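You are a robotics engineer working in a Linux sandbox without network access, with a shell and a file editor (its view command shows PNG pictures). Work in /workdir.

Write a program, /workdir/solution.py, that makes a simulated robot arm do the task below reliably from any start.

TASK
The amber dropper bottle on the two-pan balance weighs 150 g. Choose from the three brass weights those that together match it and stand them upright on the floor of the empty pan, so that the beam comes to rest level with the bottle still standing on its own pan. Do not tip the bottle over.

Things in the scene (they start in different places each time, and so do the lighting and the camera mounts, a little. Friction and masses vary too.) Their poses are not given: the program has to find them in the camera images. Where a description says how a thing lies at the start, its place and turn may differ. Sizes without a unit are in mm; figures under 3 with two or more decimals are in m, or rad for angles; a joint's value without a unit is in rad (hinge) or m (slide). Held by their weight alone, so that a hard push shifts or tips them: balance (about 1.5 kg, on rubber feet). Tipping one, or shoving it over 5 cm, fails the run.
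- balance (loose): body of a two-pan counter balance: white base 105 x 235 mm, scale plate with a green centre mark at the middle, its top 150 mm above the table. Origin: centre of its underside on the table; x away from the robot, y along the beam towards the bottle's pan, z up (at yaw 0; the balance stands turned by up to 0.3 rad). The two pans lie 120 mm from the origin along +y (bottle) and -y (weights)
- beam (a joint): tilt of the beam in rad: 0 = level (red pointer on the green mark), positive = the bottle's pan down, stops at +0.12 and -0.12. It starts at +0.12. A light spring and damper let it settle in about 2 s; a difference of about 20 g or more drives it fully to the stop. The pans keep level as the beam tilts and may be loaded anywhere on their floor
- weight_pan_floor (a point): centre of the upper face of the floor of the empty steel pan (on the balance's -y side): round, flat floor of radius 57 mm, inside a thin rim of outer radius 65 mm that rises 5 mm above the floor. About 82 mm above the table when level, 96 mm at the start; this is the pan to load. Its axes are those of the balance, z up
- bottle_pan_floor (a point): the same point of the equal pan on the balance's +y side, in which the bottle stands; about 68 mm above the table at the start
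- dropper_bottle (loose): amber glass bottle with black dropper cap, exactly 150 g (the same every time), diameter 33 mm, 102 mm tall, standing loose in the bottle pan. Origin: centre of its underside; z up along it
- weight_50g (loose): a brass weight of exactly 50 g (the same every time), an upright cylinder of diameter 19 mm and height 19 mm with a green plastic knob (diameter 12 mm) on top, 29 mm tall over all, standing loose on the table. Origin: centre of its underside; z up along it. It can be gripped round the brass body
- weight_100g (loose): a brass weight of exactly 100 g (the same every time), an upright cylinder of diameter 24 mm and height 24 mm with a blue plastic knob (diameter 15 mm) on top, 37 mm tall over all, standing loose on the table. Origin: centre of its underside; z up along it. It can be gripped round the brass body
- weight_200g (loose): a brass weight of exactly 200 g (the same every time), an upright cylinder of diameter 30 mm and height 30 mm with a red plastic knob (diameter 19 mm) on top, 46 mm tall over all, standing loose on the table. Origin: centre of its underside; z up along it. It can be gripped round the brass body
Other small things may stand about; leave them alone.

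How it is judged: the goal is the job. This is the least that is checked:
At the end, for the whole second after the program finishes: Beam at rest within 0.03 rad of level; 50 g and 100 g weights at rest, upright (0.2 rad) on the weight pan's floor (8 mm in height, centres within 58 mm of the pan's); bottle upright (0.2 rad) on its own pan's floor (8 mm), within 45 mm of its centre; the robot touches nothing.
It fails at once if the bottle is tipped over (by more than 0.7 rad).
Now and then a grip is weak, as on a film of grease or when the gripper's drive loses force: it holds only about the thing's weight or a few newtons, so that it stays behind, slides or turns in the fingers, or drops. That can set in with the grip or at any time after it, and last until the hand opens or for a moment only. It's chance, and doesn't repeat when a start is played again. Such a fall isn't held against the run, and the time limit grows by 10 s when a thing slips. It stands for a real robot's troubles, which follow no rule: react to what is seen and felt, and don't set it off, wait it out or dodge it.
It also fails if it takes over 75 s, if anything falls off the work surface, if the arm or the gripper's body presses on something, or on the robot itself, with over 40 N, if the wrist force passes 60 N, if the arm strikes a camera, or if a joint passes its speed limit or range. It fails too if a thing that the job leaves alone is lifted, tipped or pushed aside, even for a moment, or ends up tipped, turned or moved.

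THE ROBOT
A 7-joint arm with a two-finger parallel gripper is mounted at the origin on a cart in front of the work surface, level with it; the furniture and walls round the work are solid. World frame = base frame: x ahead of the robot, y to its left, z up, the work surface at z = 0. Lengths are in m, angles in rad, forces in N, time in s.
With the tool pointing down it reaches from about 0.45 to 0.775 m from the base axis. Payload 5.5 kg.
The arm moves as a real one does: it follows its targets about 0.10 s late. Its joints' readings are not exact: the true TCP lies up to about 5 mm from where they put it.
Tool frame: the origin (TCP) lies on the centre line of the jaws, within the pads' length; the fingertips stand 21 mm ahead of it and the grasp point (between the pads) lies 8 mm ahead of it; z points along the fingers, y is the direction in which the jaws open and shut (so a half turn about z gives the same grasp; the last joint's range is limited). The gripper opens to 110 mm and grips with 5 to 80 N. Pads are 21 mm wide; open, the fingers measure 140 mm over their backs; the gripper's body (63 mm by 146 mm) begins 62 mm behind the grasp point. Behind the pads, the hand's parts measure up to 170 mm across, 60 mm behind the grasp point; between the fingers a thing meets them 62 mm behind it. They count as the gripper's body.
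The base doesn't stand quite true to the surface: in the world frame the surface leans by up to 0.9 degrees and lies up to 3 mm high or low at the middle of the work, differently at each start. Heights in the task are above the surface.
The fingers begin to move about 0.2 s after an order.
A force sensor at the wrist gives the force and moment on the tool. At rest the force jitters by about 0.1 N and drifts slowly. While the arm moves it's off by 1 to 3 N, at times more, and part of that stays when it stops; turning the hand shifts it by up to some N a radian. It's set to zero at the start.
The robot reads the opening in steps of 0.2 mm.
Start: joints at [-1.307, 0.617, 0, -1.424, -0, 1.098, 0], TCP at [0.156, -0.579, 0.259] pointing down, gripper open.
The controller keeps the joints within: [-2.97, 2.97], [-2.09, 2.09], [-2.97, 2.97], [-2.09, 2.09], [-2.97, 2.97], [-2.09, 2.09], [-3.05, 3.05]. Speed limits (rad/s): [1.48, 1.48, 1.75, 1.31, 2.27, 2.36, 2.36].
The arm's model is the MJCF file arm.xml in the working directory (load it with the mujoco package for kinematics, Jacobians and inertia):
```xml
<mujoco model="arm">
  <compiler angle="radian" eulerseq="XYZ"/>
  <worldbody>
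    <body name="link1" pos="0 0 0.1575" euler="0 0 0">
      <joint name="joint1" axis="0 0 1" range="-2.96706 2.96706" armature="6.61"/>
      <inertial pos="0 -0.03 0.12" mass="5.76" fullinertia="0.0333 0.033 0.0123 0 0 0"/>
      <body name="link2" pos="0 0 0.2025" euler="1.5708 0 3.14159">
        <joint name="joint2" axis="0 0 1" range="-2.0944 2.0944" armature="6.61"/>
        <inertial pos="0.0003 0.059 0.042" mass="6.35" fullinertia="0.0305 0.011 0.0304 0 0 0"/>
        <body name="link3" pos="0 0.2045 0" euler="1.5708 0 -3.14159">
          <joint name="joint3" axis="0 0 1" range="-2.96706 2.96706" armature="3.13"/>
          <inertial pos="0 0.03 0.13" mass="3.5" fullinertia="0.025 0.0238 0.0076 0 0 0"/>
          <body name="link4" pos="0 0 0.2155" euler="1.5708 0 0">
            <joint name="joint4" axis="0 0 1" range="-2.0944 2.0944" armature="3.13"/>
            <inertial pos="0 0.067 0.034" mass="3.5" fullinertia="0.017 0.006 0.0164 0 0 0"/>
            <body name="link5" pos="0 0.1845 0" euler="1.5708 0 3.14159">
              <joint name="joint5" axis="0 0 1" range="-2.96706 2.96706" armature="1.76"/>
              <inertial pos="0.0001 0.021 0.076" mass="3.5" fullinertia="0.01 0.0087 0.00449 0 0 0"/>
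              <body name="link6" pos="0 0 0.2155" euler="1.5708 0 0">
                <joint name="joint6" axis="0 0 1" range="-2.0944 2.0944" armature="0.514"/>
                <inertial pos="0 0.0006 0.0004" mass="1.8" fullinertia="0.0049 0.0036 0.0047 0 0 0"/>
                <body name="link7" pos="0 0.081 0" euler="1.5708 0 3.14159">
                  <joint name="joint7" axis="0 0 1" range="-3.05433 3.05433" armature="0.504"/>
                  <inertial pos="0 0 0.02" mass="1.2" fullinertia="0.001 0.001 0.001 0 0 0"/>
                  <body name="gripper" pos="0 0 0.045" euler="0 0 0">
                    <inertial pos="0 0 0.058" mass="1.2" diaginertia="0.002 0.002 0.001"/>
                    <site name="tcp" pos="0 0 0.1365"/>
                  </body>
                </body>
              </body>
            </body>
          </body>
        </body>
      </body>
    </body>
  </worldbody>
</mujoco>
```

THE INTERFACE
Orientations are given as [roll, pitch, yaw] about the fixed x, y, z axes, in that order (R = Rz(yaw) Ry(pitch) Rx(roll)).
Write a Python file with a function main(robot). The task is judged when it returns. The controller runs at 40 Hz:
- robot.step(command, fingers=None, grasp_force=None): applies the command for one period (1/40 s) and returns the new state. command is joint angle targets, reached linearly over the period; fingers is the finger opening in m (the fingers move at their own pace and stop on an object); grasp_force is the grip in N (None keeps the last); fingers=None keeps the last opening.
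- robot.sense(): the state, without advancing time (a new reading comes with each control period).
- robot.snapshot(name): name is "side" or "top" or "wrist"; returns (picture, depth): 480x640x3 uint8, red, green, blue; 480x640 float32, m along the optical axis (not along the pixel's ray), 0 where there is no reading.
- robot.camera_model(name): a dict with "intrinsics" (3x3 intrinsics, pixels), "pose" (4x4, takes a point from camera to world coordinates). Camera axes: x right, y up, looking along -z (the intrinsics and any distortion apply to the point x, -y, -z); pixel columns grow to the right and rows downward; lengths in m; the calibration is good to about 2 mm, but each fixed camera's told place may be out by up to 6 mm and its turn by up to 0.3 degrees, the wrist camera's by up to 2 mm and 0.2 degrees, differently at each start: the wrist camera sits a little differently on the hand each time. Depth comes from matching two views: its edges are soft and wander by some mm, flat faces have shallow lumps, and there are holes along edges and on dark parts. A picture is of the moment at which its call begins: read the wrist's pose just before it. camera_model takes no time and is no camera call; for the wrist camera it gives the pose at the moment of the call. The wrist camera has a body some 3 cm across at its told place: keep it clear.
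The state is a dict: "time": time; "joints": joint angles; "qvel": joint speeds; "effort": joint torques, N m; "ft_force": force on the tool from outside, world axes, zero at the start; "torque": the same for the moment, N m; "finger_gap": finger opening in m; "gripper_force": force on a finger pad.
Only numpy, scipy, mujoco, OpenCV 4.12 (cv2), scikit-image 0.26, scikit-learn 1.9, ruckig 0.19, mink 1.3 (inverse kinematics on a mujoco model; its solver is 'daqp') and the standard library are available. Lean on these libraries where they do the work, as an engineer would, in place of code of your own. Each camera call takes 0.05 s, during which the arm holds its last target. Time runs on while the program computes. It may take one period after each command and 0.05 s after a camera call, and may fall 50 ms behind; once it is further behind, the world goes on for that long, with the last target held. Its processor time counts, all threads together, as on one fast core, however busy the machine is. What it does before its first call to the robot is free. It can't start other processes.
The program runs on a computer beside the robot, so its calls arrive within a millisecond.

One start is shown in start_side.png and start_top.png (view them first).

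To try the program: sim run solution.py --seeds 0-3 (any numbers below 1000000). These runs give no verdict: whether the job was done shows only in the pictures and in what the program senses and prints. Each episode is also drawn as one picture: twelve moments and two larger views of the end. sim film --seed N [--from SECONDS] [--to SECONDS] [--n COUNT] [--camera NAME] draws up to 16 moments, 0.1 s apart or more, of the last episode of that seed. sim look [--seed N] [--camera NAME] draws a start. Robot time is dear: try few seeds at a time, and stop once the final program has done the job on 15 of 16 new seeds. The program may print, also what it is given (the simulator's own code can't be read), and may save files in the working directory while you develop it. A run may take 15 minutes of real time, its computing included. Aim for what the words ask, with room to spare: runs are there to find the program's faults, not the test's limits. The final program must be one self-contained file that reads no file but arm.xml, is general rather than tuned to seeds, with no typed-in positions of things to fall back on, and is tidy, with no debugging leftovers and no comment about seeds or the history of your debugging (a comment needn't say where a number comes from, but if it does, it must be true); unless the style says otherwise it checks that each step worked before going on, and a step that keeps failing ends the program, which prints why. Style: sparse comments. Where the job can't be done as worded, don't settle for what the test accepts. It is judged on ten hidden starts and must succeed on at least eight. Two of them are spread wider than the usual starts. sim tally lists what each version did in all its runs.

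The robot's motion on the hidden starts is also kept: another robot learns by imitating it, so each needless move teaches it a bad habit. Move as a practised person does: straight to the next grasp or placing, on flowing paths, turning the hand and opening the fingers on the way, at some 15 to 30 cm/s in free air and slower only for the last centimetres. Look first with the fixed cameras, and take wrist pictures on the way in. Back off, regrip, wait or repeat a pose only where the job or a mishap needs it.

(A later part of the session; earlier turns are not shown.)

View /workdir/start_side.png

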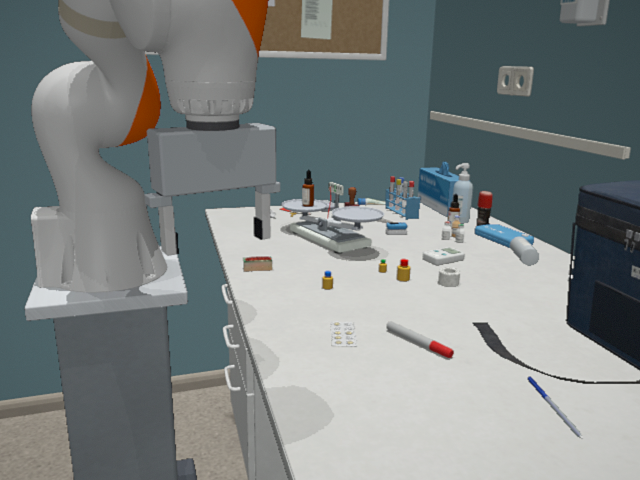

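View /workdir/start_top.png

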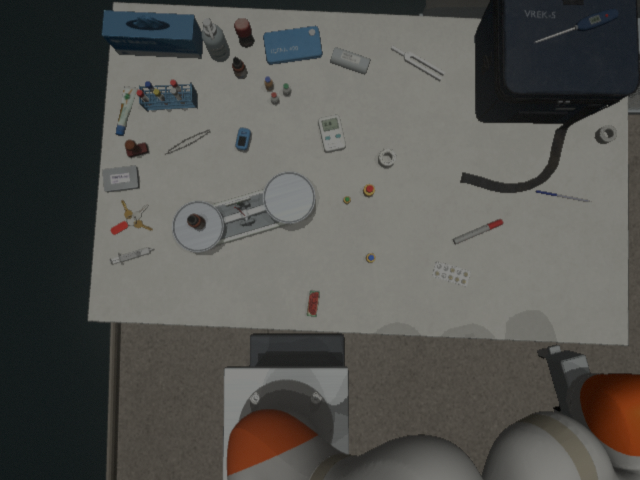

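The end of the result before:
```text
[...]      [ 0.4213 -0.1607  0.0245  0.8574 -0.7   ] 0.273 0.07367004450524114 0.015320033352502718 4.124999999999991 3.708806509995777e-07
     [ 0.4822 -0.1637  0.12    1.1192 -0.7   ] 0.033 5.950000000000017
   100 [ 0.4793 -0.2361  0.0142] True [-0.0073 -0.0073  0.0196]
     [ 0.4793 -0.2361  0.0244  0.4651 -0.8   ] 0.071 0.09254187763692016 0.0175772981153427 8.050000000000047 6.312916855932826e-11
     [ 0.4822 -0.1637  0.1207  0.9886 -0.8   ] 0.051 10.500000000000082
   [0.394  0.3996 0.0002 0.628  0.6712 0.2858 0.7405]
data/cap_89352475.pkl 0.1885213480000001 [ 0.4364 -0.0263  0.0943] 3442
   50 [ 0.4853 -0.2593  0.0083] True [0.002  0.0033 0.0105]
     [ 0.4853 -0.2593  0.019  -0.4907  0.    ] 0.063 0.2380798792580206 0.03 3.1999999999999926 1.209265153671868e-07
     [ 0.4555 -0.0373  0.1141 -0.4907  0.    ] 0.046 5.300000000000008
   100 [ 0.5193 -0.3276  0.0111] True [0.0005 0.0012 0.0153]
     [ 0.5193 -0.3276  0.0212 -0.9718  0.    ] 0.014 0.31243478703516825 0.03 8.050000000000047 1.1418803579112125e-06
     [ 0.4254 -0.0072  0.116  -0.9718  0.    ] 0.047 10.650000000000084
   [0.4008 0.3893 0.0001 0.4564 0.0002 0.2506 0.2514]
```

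```bash
cd /workdir; cat solution.py tail.py > dev.py; sim run dev.py --seeds 4; sim run dev.py --seeds 0
```

```text
seed 4: ran (16.22 s)
  peaks (forces smoothed over 0.04 s; joint_speed as a share of its limit): {'wrist_N': 5.52, 'joint_speed': 0.39}
  printed:
    0.10 plan_grasp [9ms] (100, array([ 0.5627, -0.3474,  0.0182, -0.5531,  0.    ]), 'pan dist', np.float64(0.3889188179210424), 'room', np.float64(0.03))
    0.10 plan_path [5ms] 0.6169050187303257
    2.23 measure [9ms] (100, (array([ 0.5682, -0.3517,  0.0163]), array([0.0193, 0.0732, 0.9971])))
    2.23 shift [0ms] (array([ 0.0055, -0.0044,  0.0081]), 'pan', array([0.5667, 0.0372, 0.0995]))
    3.20 plan_placing [45ms] (array([ 0.5477,  0.0482,  0.1211, -0.5531,  0.    ]), Grip(offset=array([0.    , 0.    , 0.0101]), tilt=np.float64(0.0), size=0.024))
    3.20 plan_path [5ms] 0.5105367713286462
    5.35 floor_height [3ms] 0.09986882883885331
    5.35 measure [11ms] (100, (array([0.5512, 0.0056, 0.1503]), array([0.0127, 0.0129, 0.9998])))
    5.35 look_in_hand [29ms] Grip(offset=array([-0.0012,  0.    ,  0.0098]), tilt=np.float64(-0.004172735030772164), size=0.024)
    6.42 plan_grasp [9ms] (50, array([ 0.5101, -0.3136,  0.0252, -1.192 ,  0.    ]), 'pan dist', np.float64(0.3553043640739045), 'room', np.float64(0.03))
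    6.42 plan_path [7ms] 0.5187274126787023
    6.75 measure [8ms] (100, (array([0.5488, 0.0478, 0.1116]), array([-0.0046,  0.019 ,  0.9998])))
    6.75 floor_height [2ms] 0.10002975261504178
    8.25 measure [8ms] (50, (array([ 0.5098, -0.3155,  0.0143]), array([-0.0451,  0.0498,  0.9977])))
    8.25 shift [0ms] (array([-0.0003, -0.002 , -0.0001]), 'pan', array([0.5664, 0.0352, 0.0999]))
    9.88 plan_placing [63ms] (array([ 0.5774,  0.0162,  0.1197, -1.192 ,  0.    ]), Grip(offset=array([0.    , 0.    , 0.0107]), tilt=np.float64(0.0), size=0.019))
    9.88 plan_path [5ms] 0.4509511372704552
    11.82 floor_height [2ms] 0.0999436116000511
    11.82 measure [6ms] (50, (array([ 0.5685, -0.028 ,  0.1482]), array([0.0167, 0.0063, 0.9998])))
    11.82 look_in_hand [19ms] Grip(offset=array([0.0003, 0.    , 0.0106]), tilt=np.float64(-0.0003998180016521017), size=0.019)
    14.32 floor_height [2ms] 0.08563498020674473
    14.53 floor_height [3ms] 0.08559357284335914
    14.72 floor_height [5ms] 0.08568442209947849
    14.93 floor_height [4ms] 0.08562986100514258
    14.93 measure [7ms] (50, (array([0.5762, 0.0155, 0.0951]), array([-0.0114,  0.0321,  0.9994])))
    14.93 floor_height [2ms] 0.08562986100514258
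    14.93 measure [6ms] (100, (array([0.5465, 0.0449, 0.0973]), array([-0.007 ,  0.0106,  0.9999])))
    14.93 floor_height [2ms] 0.08562986100514258
    Done: the weights stand on the pan and the beam rests at +0.002 rad.
    rec 405605
seed 4 drawn, picture: /workdir/pics/film_9_4.png
1 run
seed 0: ran (14.83 s, 0.11 s of it while the program computed)
  peaks (forces smoothed over 0.04 s; joint_speed as a share of its limit): {'wrist_N': 5.55, 'joint_speed': 0.67}
  printed:
    0.16 plan_grasp [90ms] (100, array([ 0.4793, -0.2361,  0.025 ,  0.5894, -0.7   ]), 'pan dist', np.float64(0.09243446927625593), 'room', np.float64(0.013260802296529177))
    0.16 plan_path [5ms] 0.7053748690035635
    3.13 measure [7ms] (100, (array([ 0.4765, -0.2372,  0.0165]), array([0.0048, 0.023 , 0.9997])))
    3.13 shift [0ms] (array([-0.0028, -0.0011,  0.0023]), 'pan', array([ 0.4903, -0.1459,  0.1012]))
    4.36 plan_placing [30ms] (array([ 0.5094, -0.1349,  0.1235,  0.5894, -0.7   ]), Grip(offset=array([0.007 , 0.    , 0.0083]), tilt=np.float64(-0.7), size=0.024))
    4.36 plan_path [3ms] 0.3103480550039638
    5.76 floor_height [5ms] 0.10246840350746758
    5.76 measure [10ms] (100, (array([ 0.4849, -0.171 ,  0.1501]), array([0.0265, 0.0247, 0.9993])))
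    5.76 look_in_hand [22ms] Grip(offset=array([ 0.0067, -0.    ,  0.0078]), tilt=np.float64(-0.7356356033850137), size=0.024)
    6.83 plan_grasp [51ms] (50, array([ 0.4185, -0.1618,  0.0268,  0.8284, -0.7   ]), 'pan dist', np.float64(0.0735677002743711), 'room', np.float64(0.01692584550030088))
    6.83 plan_path [11ms] 0.4219596955410467
    7.16 measure [11ms] (100, (array([ 0.5096, -0.1354,  0.1144]), array([0.0343, 0.0116, 0.9993])))
    7.16 floor_height [2ms] 0.10271920204215002
    8.31 measure [13ms] (50, (array([ 0.4165, -0.1613,  0.0146]), array([0.0477, 0.001 , 0.9989])))
    8.31 shift [1ms] (array([-0.002 ,  0.0005, -0.0001]), 'pan', array([ 0.4883, -0.1454,  0.1027]))
    9.31 plan_placing [25ms] (array([ 0.4773, -0.1644,  0.1237,  1.0902, -0.7   ]), Grip(offset=array([0.0078, 0.    , 0.0092]), tilt=np.float64(-0.7), size=0.019))
    9.31 plan_path [3ms] 0.27709698523052617
    10.61 floor_height [4ms] 0.10249217285479326
    10.61 measure [8ms] (50, (array([ 0.4402, -0.1843,  0.1464]), array([ 0.0121, -0.0053,  0.9999])))
    10.61 look_in_hand [21ms] Grip(offset=array([ 0.0068, -0.    ,  0.0093]), tilt=np.float64(-0.7015411880967761), size=0.019)
    12.88 floor_height [4ms] 0.08773516327178393
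    13.08 floor_height [3ms] 0.08778760650145612
    13.28 floor_height [3ms] 0.08774985369238747
    13.48 floor_height [3ms] 0.08778383802300999
    13.48 measure [8ms] (50, (array([ 0.4787, -0.1649,  0.0972]), array([-0.0409,  0.0303,  0.9987])))
    13.48 floor_height [2ms] 0.08778383802300999
    13.48 measure [6ms] (100, (array([ 0.5088, -0.136 ,  0.0994]), array([ 0.0239, -0.0017,  0.9997])))
    13.48 floor_height [1ms] 0.08778383802300999
    Done: the weights stand on the pan and the beam rests at +0.005 rad.
    rec 391760
seed 0 drawn, picture: /workdir/pics/film_10_0.png
1 run
```

View /workdir/pics/film_10_0.png

```bash
cd /workdir; cat > an.py <<'E'
import pickle,sys,numpy as np,cv2,mujoco
np.set_printoptions(precision=3,suppress=True,linewidth=200)
M=mujoco.MjModel.from_xml_path('arm.xml');D=mujoco.MjData(M)
def fk(q): D.qpos[:]=q;mujoco.mj_kinematics(M,D);return D.site_xpos[0].copy()
log,pics=pickle.load(open(f'data/run_{sys.argv[1]}.pkl','rb'))
t=np.array([l[2]['time'] for l in log]);P=np.array([fk(l[2]['joints']) for l in log]);C=np.array([fk(l[0]) for l in log])
v=np.r_[0,np.linalg.norm(np.diff(P,axis=0),axis=1)/np.diff(t)];F=np.array([l[2]['ft_force'] for l in log])
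rows=[]
for n,ys,lo,hi in(('speed',[v],0,.4),('z',[P[:,2],C[:,2]],0,.27),('gap,gripF/1000',[[l[2]['finger_gap'] for l in log],[l[2]['gripper_force']/1000 for l in log]],0,.06),('F',F.T,-8,8)):
    im=np.full((150,1600,3),255,'u1')
    for k in range(int(t[-1])+1): x=int(k/t[-1]*1599);cv2.line(im,(x,0),(x,150),(220,)*3);cv2.putText(im,str(k),(x,148),0,.35,(0,0,0))
    for y,c in zip(ys,((0,0,255),(0,150,0),(255,0,0))): cv2.polylines(im,[np.int32(np.c_[t/t[-1]*1599,149-(np.array(y)-lo)/(hi-lo)*149])],0,c)
    cv2.putText(im,f'{n} {lo}..{hi}',(5,14),0,.5,(0,0,0));im[-1]=0;rows.append(im)
W=[];last=-9
for p in pics:
    if p[0]=='wrist' and p[4]['time']-last>.7:
        last=p[4]['time'];im=cv2.resize(p[2][...,::-1],(400,300));cv2.putText(im,f"{last:.2f}",(5,20),0,.6,(0,255,255),2);W.append(im)
W=W[:16];W+=[W[0]*0]*(-len(W)%4)
cv2.imwrite('pics/an.png',np.vstack(rows+[np.hstack(W[i:i+4]) for i in range(0,len(W),4)]))
if len(sys.argv)>2:
    for i in np.nonzero((t>float(sys.argv[2]))&(t<float(sys.argv[3])))[0]: print(round(t[i],3),P[i],round(v[i],3),log[i][1],round(log[i][2]['finger_gap'],4),round(log[i][2]['gripper_force'],1),F[i])
E
python an.py 405605 8.9 10.5
```

View /workdir/pics/an.png

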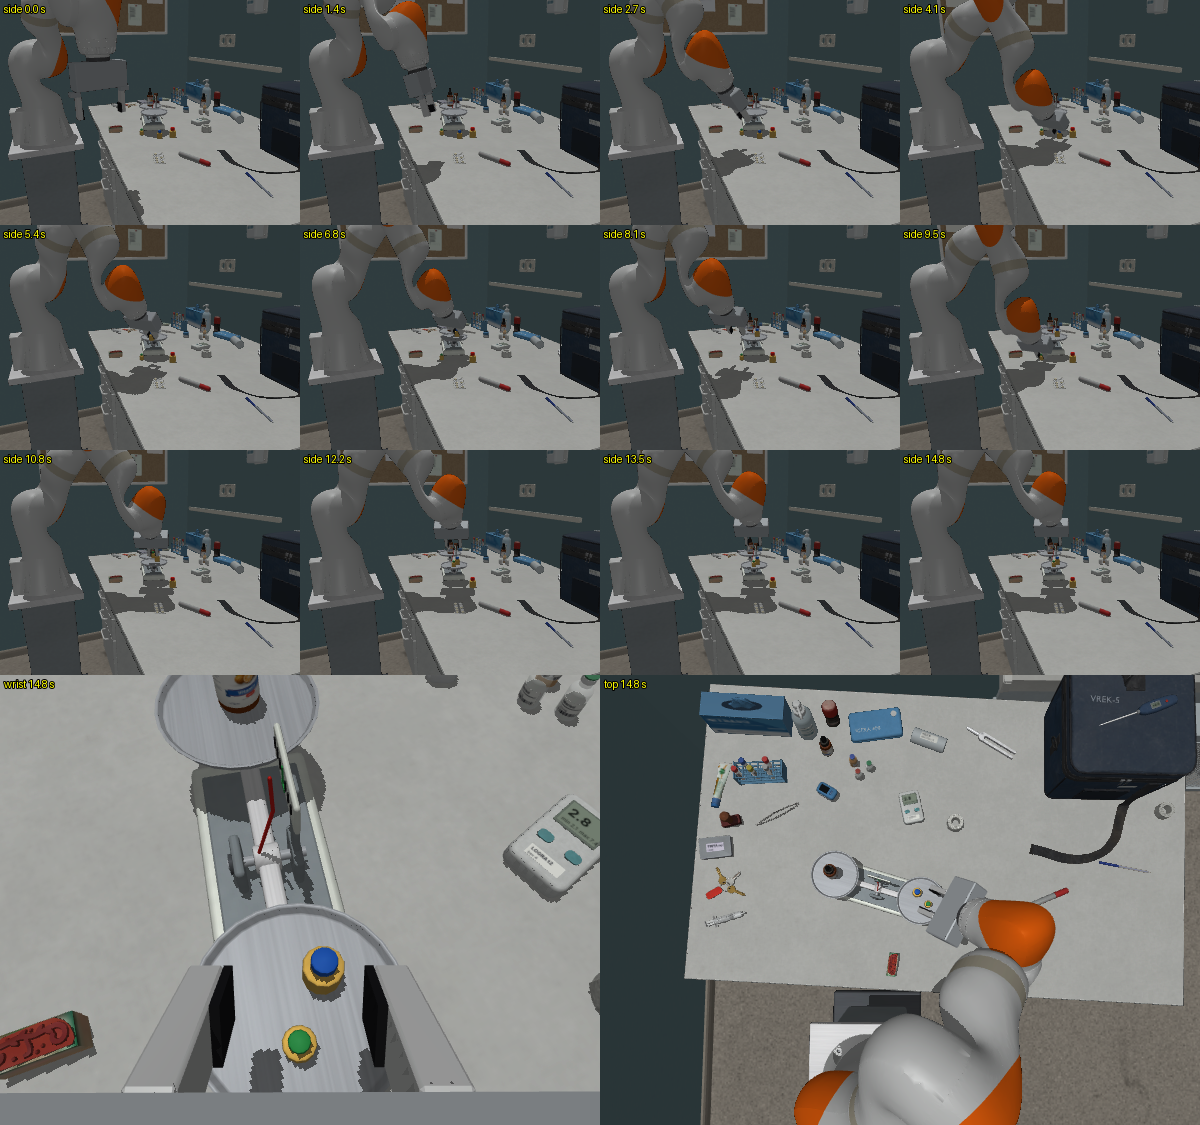

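```text
8.925 [ 0.51  -0.315  0.044] 0.017 0.046 0.0459 0.0 [0.107 0.011 0.298]
8.95 [ 0.51  -0.315  0.044] 0.016 0.046 0.0459 0.0 [0.286 0.01  0.668]
8.975 [ 0.51  -0.316  0.044] 0.011 0.046 0.0459 0.0 [ 0.261 -0.211  0.649]
9.0 [ 0.51  -0.316  0.044] 0.004 0.046 0.0459 0.0 [ 0.331 -0.2    0.501]
9.025 [ 0.51  -0.316  0.044] 0.003 0.046 0.0459 0.0 [0.046 0.126 0.332]
9.05 [ 0.51  -0.316  0.044] 0.006 0.046 0.0459 0.0 [-0.215  0.15   0.218]
9.075 [ 0.51  -0.316  0.044] 0.006 0.046 0.0459 0.0 [ 0.137 -0.259 -0.39 ]
9.1 [ 0.51  -0.316  0.044] 0.004 0.046 0.0459 0.0 [ 0.242  0.07  -0.262]
9.125 [ 0.51  -0.316  0.044] 0.002 0.046 0.0459 0.0 [ 0.195 -0.144 -0.298]
9.15 [ 0.51  -0.315  0.044] 0.005 0.046 0.0459 0.0 [ 0.15   0.218 -0.081]
9.175 [ 0.51  -0.316  0.044] 0.007 0.046 0.0459 0.0 [0.161 0.065 0.261]
9.2 [ 0.51  -0.316  0.045] 0.006 0.046 0.0459 0.0 [0.034 0.154 0.736]
9.225 [ 0.51  -0.316  0.045] 0.002 0.046 0.0459 0.0 [ 0.389 -0.242  1.082]
9.25 [ 0.51  -0.316  0.044] 0.004 0.046 0.0459 0.0 [ 0.238 -0.071  0.637]
9.275 [ 0.51  -0.316  0.044] 0.009 0.046 0.0459 0.0 [ 0.116 -0.167  0.496]
9.3 [ 0.51  -0.316  0.044] 0.011 0.046 0.0459 0.0 [ 0.181 -0.068  0.029]
9.325 [ 0.51  -0.316  0.044] 0.01 0.046 0.0459 0.0 [ 0.118 -0.041 -0.121]
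9.35 [ 0.51  -0.316  0.044] 0.006 0.046 0.0459 0.0 [-0.224 -0.033 -0.368]
9.375 [ 0.51  -0.315  0.044] 0.002 0.046 0.0459 0.0 [ 0.001  0.136 -0.289]
9.4 [ 0.51  -0.315  0.044] 0.006 0.046 0.0459 0.0 [ 0.018 -0.049 -0.388]
9.425 [ 0.51  -0.315  0.044] 0.01 0.046 0.0459 0.0 [0.161 0.223 0.117]
9.45 [ 0.51  -0.316  0.044] 0.01 0.046 0.0459 0.0 [ 0.213 -0.109  0.419]
9.475 [ 0.51  -0.316  0.044] 0.008 0.046 0.0459 0.0 [ 0.238 -0.038  0.966]
9.5 [ 0.51  -0.316  0.044] 0.002 0.046 0.0459 0.0 [ 0.236 -0.22   0.977]
9.525 [ 0.51  -0.316  0.044] 0.007 0.046 0.0459 0.0 [ 0.363 -0.28   1.026]
9.55 [ 0.51  -0.316  0.044] 0.015 0.046 0.0459 0.0 [ 0.491 -0.065  0.903]
9.575 [ 0.51  -0.316  0.043] 0.02 0.046 0.0459 0.0 [ 0.26  -0.309  0.693]
9.6 [ 0.51  -0.316  0.043] 0.022 0.046 0.0459 0.0 [ 0.141 -0.033 -0.102]
9.625 [ 0.51  -0.316  0.042] 0.021 0.046 0.0459 0.0 [ 0.287 -0.037  0.026]
9.65 [ 0.51  -0.316  0.042] 0.018 0.046 0.0459 0.0 [ 0.232 -0.158  0.028]
9.675 [ 0.51  -0.316  0.041] 0.017 0.046 0.0459 0.0 [0.314 0.052 0.264]
9.7 [ 0.51  -0.316  0.041] 0.017 0.046 0.0459 0.0 [0.044 0.011 0.563]
9.725 [ 0.51  -0.316  0.04 ] 0.021 0.046 0.0459 0.0 [0.1   0.091 0.512]
9.75 [ 0.51  -0.316  0.04 ] 0.027 0.046 0.0459 0.0 [0.233 0.058 1.052]
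9.775 [ 0.51  -0.316  0.039] 0.034 0.046 0.0459 0.0 [ 0.265 -0.211  0.828]
9.8 [ 0.51  -0.316  0.038] 0.039 0.046 0.0459 0.0 [ 0.325 -0.417  0.635]
9.825 [ 0.51  -0.316  0.037] 0.042 0.0 0.0459 0.0 [ 0.298 -0.452  0.003]
9.85 [ 0.51  -0.316  0.036] 0.041 0.0 0.0459 0.0 [ 0.005 -0.437 -0.32 ]
9.875 [ 0.51  -0.316  0.035] 0.036 0.0 0.0459 0.0 [-0.26   0.007 -0.479]
9.9 [ 0.51  -0.315  0.034] 0.028 0.0 0.0459 0.0 [-0.514 -0.217 -0.813]
9.925 [ 0.51  -0.315  0.034] 0.02 0.0 0.0459 0.0 [ 0.149  0.156 -0.47 ]
9.95 [ 0.51  -0.315  0.033] 0.012 0.0 0.0459 0.0 [ 0.061 -0.336 -0.674]
9.975 [ 0.51  -0.315  0.033] 0.007 0.0 0.0459 0.0 [ 0.139 -0.033 -0.07 ]
10.0 [ 0.51  -0.315  0.033] 0.004 0.0 0.0459 0.0 [-0.073 -0.178 -0.04 ]
10.025 [ 0.51  -0.316  0.033] 0.002 0.0 0.0431 0.0 [0.021 0.009 0.164]
10.05 [ 0.51  -0.316  0.033] 0.001 0.0 0.0369 0.0 [-0.189  0.02   0.081]
10.075 [ 0.51  -0.316  0.033] 0.001 0.0 0.029 0.0 [0.137 0.028 0.023]
10.1 [ 0.51  -0.316  0.033] 0.0 0.0 0.02 0.0 [0.269 0.136 0.036]
10.125 [ 0.51  -0.316  0.033] 0.001 0.0 0.0181 25.0 [0.08  0.028 0.98 ]
10.15 [ 0.51  -0.316  0.033] 0.0 0.0 0.0181 25.0 [-0.19   0.161  0.656]
10.175 [ 0.51  -0.316  0.033] 0.001 0.0 0.0181 25.0 [0.02  0.002 0.726]
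10.2 [ 0.51  -0.316  0.033] 0.001 0.0 0.0181 25.0 [ 0.055  0.241 -0.266]
10.225 [ 0.51  -0.315  0.033] 0.003 0.0 0.0181 25.0 [ 0.15  -0.039 -1.11 ]
10.25 [ 0.51  -0.315  0.033] 0.008 0.0 0.0181 25.0 [ 0.184  0.095 -1.296]
10.275 [ 0.51  -0.315  0.034] 0.016 0.0 0.0181 25.0 [-0.168  0.128 -1.692]
10.3 [ 0.51  -0.315  0.034] 0.029 0.0 0.0181 25.0 [ 0.025  0.08  -2.097]
10.325 [ 0.51  -0.315  0.036] 0.044 0.0 0.0181 25.0 [ 0.139 -0.13  -2.702]
10.35 [ 0.51  -0.315  0.037] 0.061 0.0 0.0181 25.0 [ 0.239  0.186 -2.906]
10.375 [ 0.51  -0.315  0.039] 0.079 0.0 0.0181 25.0 [-0.029  0.065 -2.785]
10.4 [ 0.51  -0.315  0.042] 0.099 0.0 0.0181 25.0 [-0.078  0.684 -2.54 ]
10.425 [ 0.51  -0.315  0.045] 0.119 0.0 0.0181 25.0 [ 0.094  0.268 -2.94 ]
10.45 [ 0.51  -0.315  0.048] 0.138 0.0 0.0181 25.0 [ 0.053  0.179 -2.725]
10.475 [ 0.51  -0.315  0.052] 0.159 0.0 0.0181 25.0 [-0.18  -0.168 -2.854]
```

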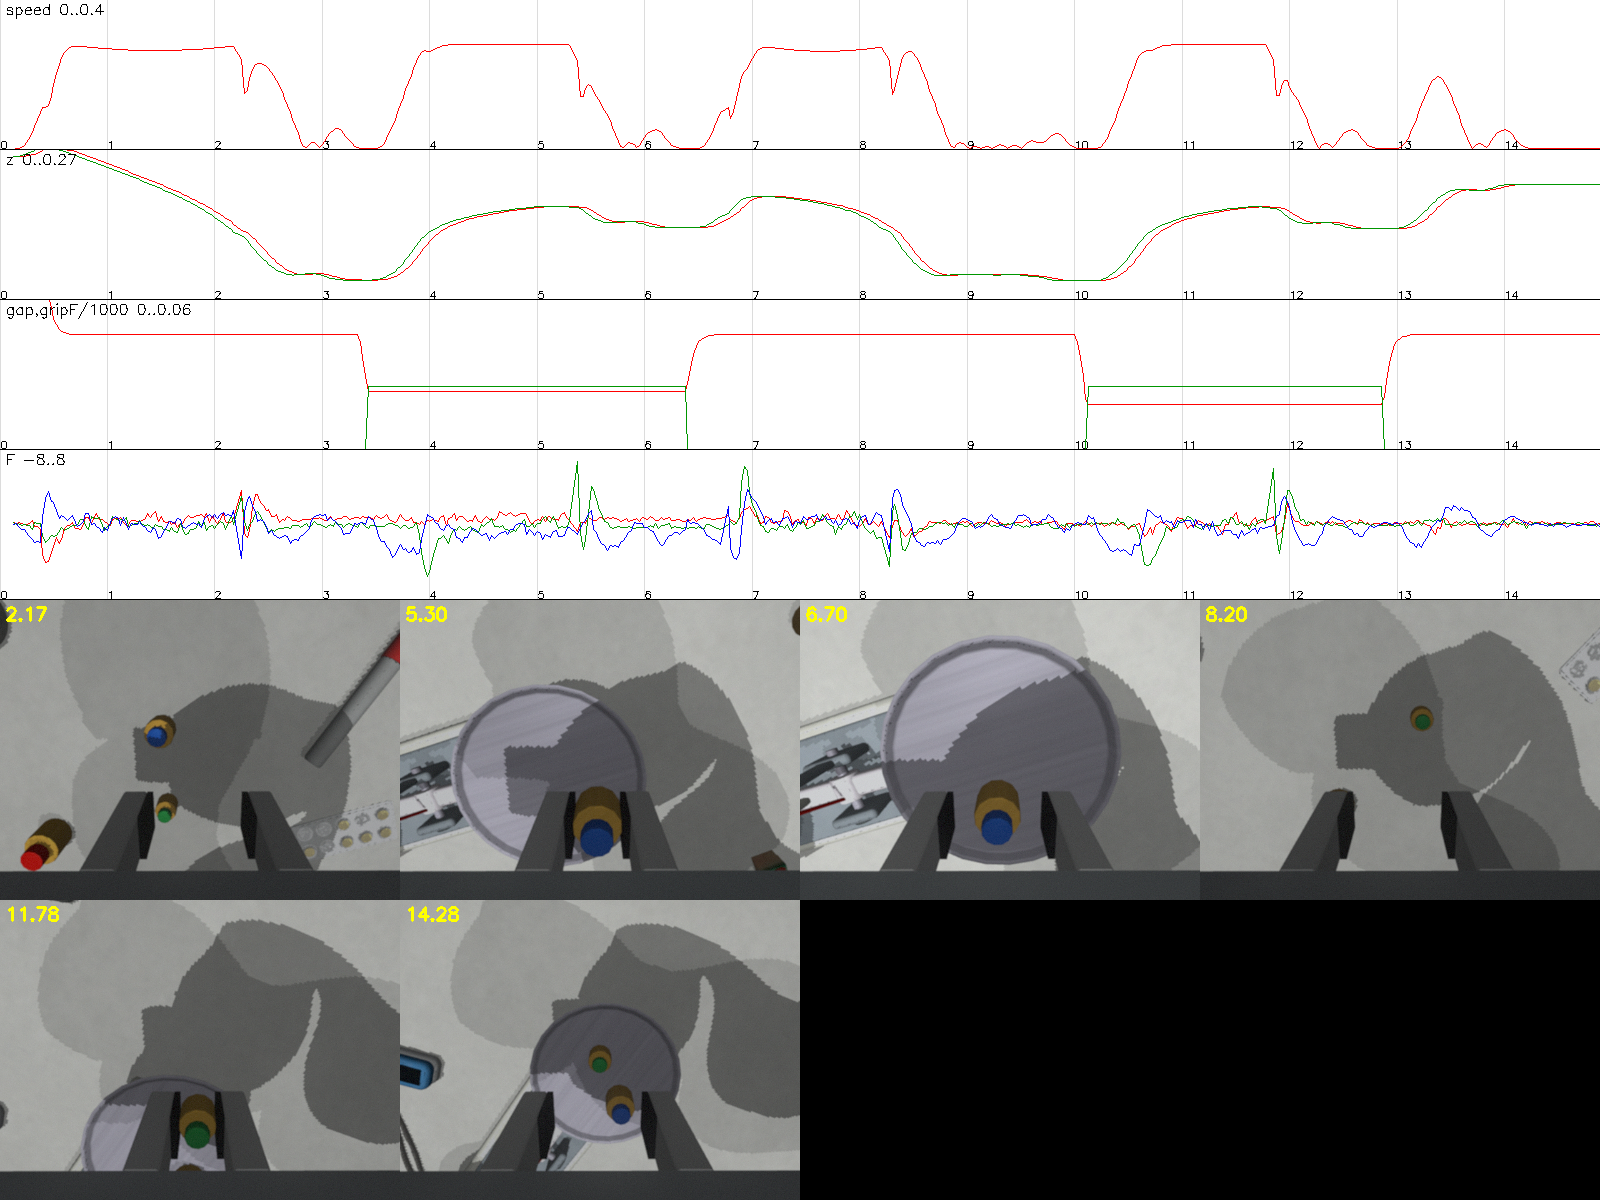

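```bash
cd /workdir; cat > chk.py <<'E'
import pickle,numpy as np,cv2,solution as S,glob
np.set_printoptions(precision=4,suppress=True)
class R:
    def __init__(s,p): s.p=p
    def camera_model(s,n): return s.p[1]
    def snapshot(s,n): return s.p[2:4]
if __name__=='__main__':
  log,pics=pickle.load(open('data/run_405605.pkl','rb'))
  v=S.View(R(pics[2]),0);pl=v.table()
  for n,(r,c) in dict(blister=np.mgrid[335:400,510:625],table=np.mgrid[30:90,50:200],marker=np.mgrid[100:240,500:620]).items():
    p=v.points(r.ravel(),c.ravel());print(n,np.percentile(p[:,2]-p[:,:2]@pl[:2]-pl[2],[5,50,90,99]))
  W=[S.Weight(50,0.019,0.012,0.029,(45,85)),S.Weight(100,0.024,0.015,0.037,(100,125))]
  for p in pics[2:8]:
    v=S.View(R(p),0);h=cv2.cvtColor(v.picture,cv2.COLOR_RGB2HSV)
    for w in W:
        f=v.segment(w)
        if f: print(w.grams,[np.percentile(h[tuple(x)],[5,50,95],axis=0).T.astype(int).tolist() for x in f])
  print('pad',np.percentile(h[340:390,232:242].reshape(-1,3),[5,50,95],axis=0).T)
  X=[]
  for f in sorted(glob.glob('data/cap*')):
    im=pickle.load(open(f,'rb'))['top'][1];g=cv2.cvtColor(im,cv2.COLOR_RGB2GRAY)
    b=cv2.morphologyEx(g,cv2.MORPH_TOPHAT,np.ones((7,7),'u1'))>0.1*g
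    o=im[...,::-1].copy();o[b]=(255,0,255);X.append(cv2.resize(o[110:350,220:540],None,fx=1.5,fy=1.5))
  cv2.imwrite('pics/t.png',np.vstack([np.hstack(X[i:i+4]) for i in (0,4)]))
E
python chk.py
```

View /workdir/pics/t.png

```text
blister [-0.0007  0.0012  0.0041  0.0053]
table [-0.001   0.0001  0.001   0.0018]
marker [-0.0011  0.0004  0.0161  0.0175]
50 [[[58, 67, 70], [101, 167, 190], [44, 105, 113]], [[16, 20, 24], [99, 149, 176], [49, 73, 142]]]
100 [[[108, 110, 115], [116, 189, 212], [56, 83, 147]], [[16, 20, 22], [97, 155, 177], [50, 85, 158]]]
50 [[[53, 71, 79], [73, 105, 178], [31, 42, 56]], [[13, 16, 23], [77, 93, 116], [47, 55, 61]]]
100 [[[108, 110, 114], [134, 190, 224], [52, 89, 95]], [[17, 20, 23], [122, 162, 191], [52, 69, 100]]]
100 [[[108, 110, 114], [131, 189, 219], [61, 100, 107]], [[17, 20, 22], [113, 157, 177], [62, 87, 112]]]
50 [[[53, 67, 70], [118, 155, 189], [52, 65, 71]], [[17, 20, 26], [97, 153, 180], [52, 79, 90]]]
50 [[[60, 67, 71], [114, 167, 213], [39, 65, 72]], [[17, 20, 24], [122, 163, 199], [48, 62, 91]]]
50 [[[54, 68, 71], [107, 160, 193], [48, 68, 75]], [[16, 20, 24], [103, 154, 179], [53, 79, 94]]]
100 [[[109, 111, 115], [103, 167, 195], [55, 87, 95]], [[16, 19, 22], [97, 143, 170], [53, 72, 96]]]
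pad [[  9.95 105.   165.  ]
 [ 10.    47.   121.1 ]
 [ 16.    26.    33.  ]]
```

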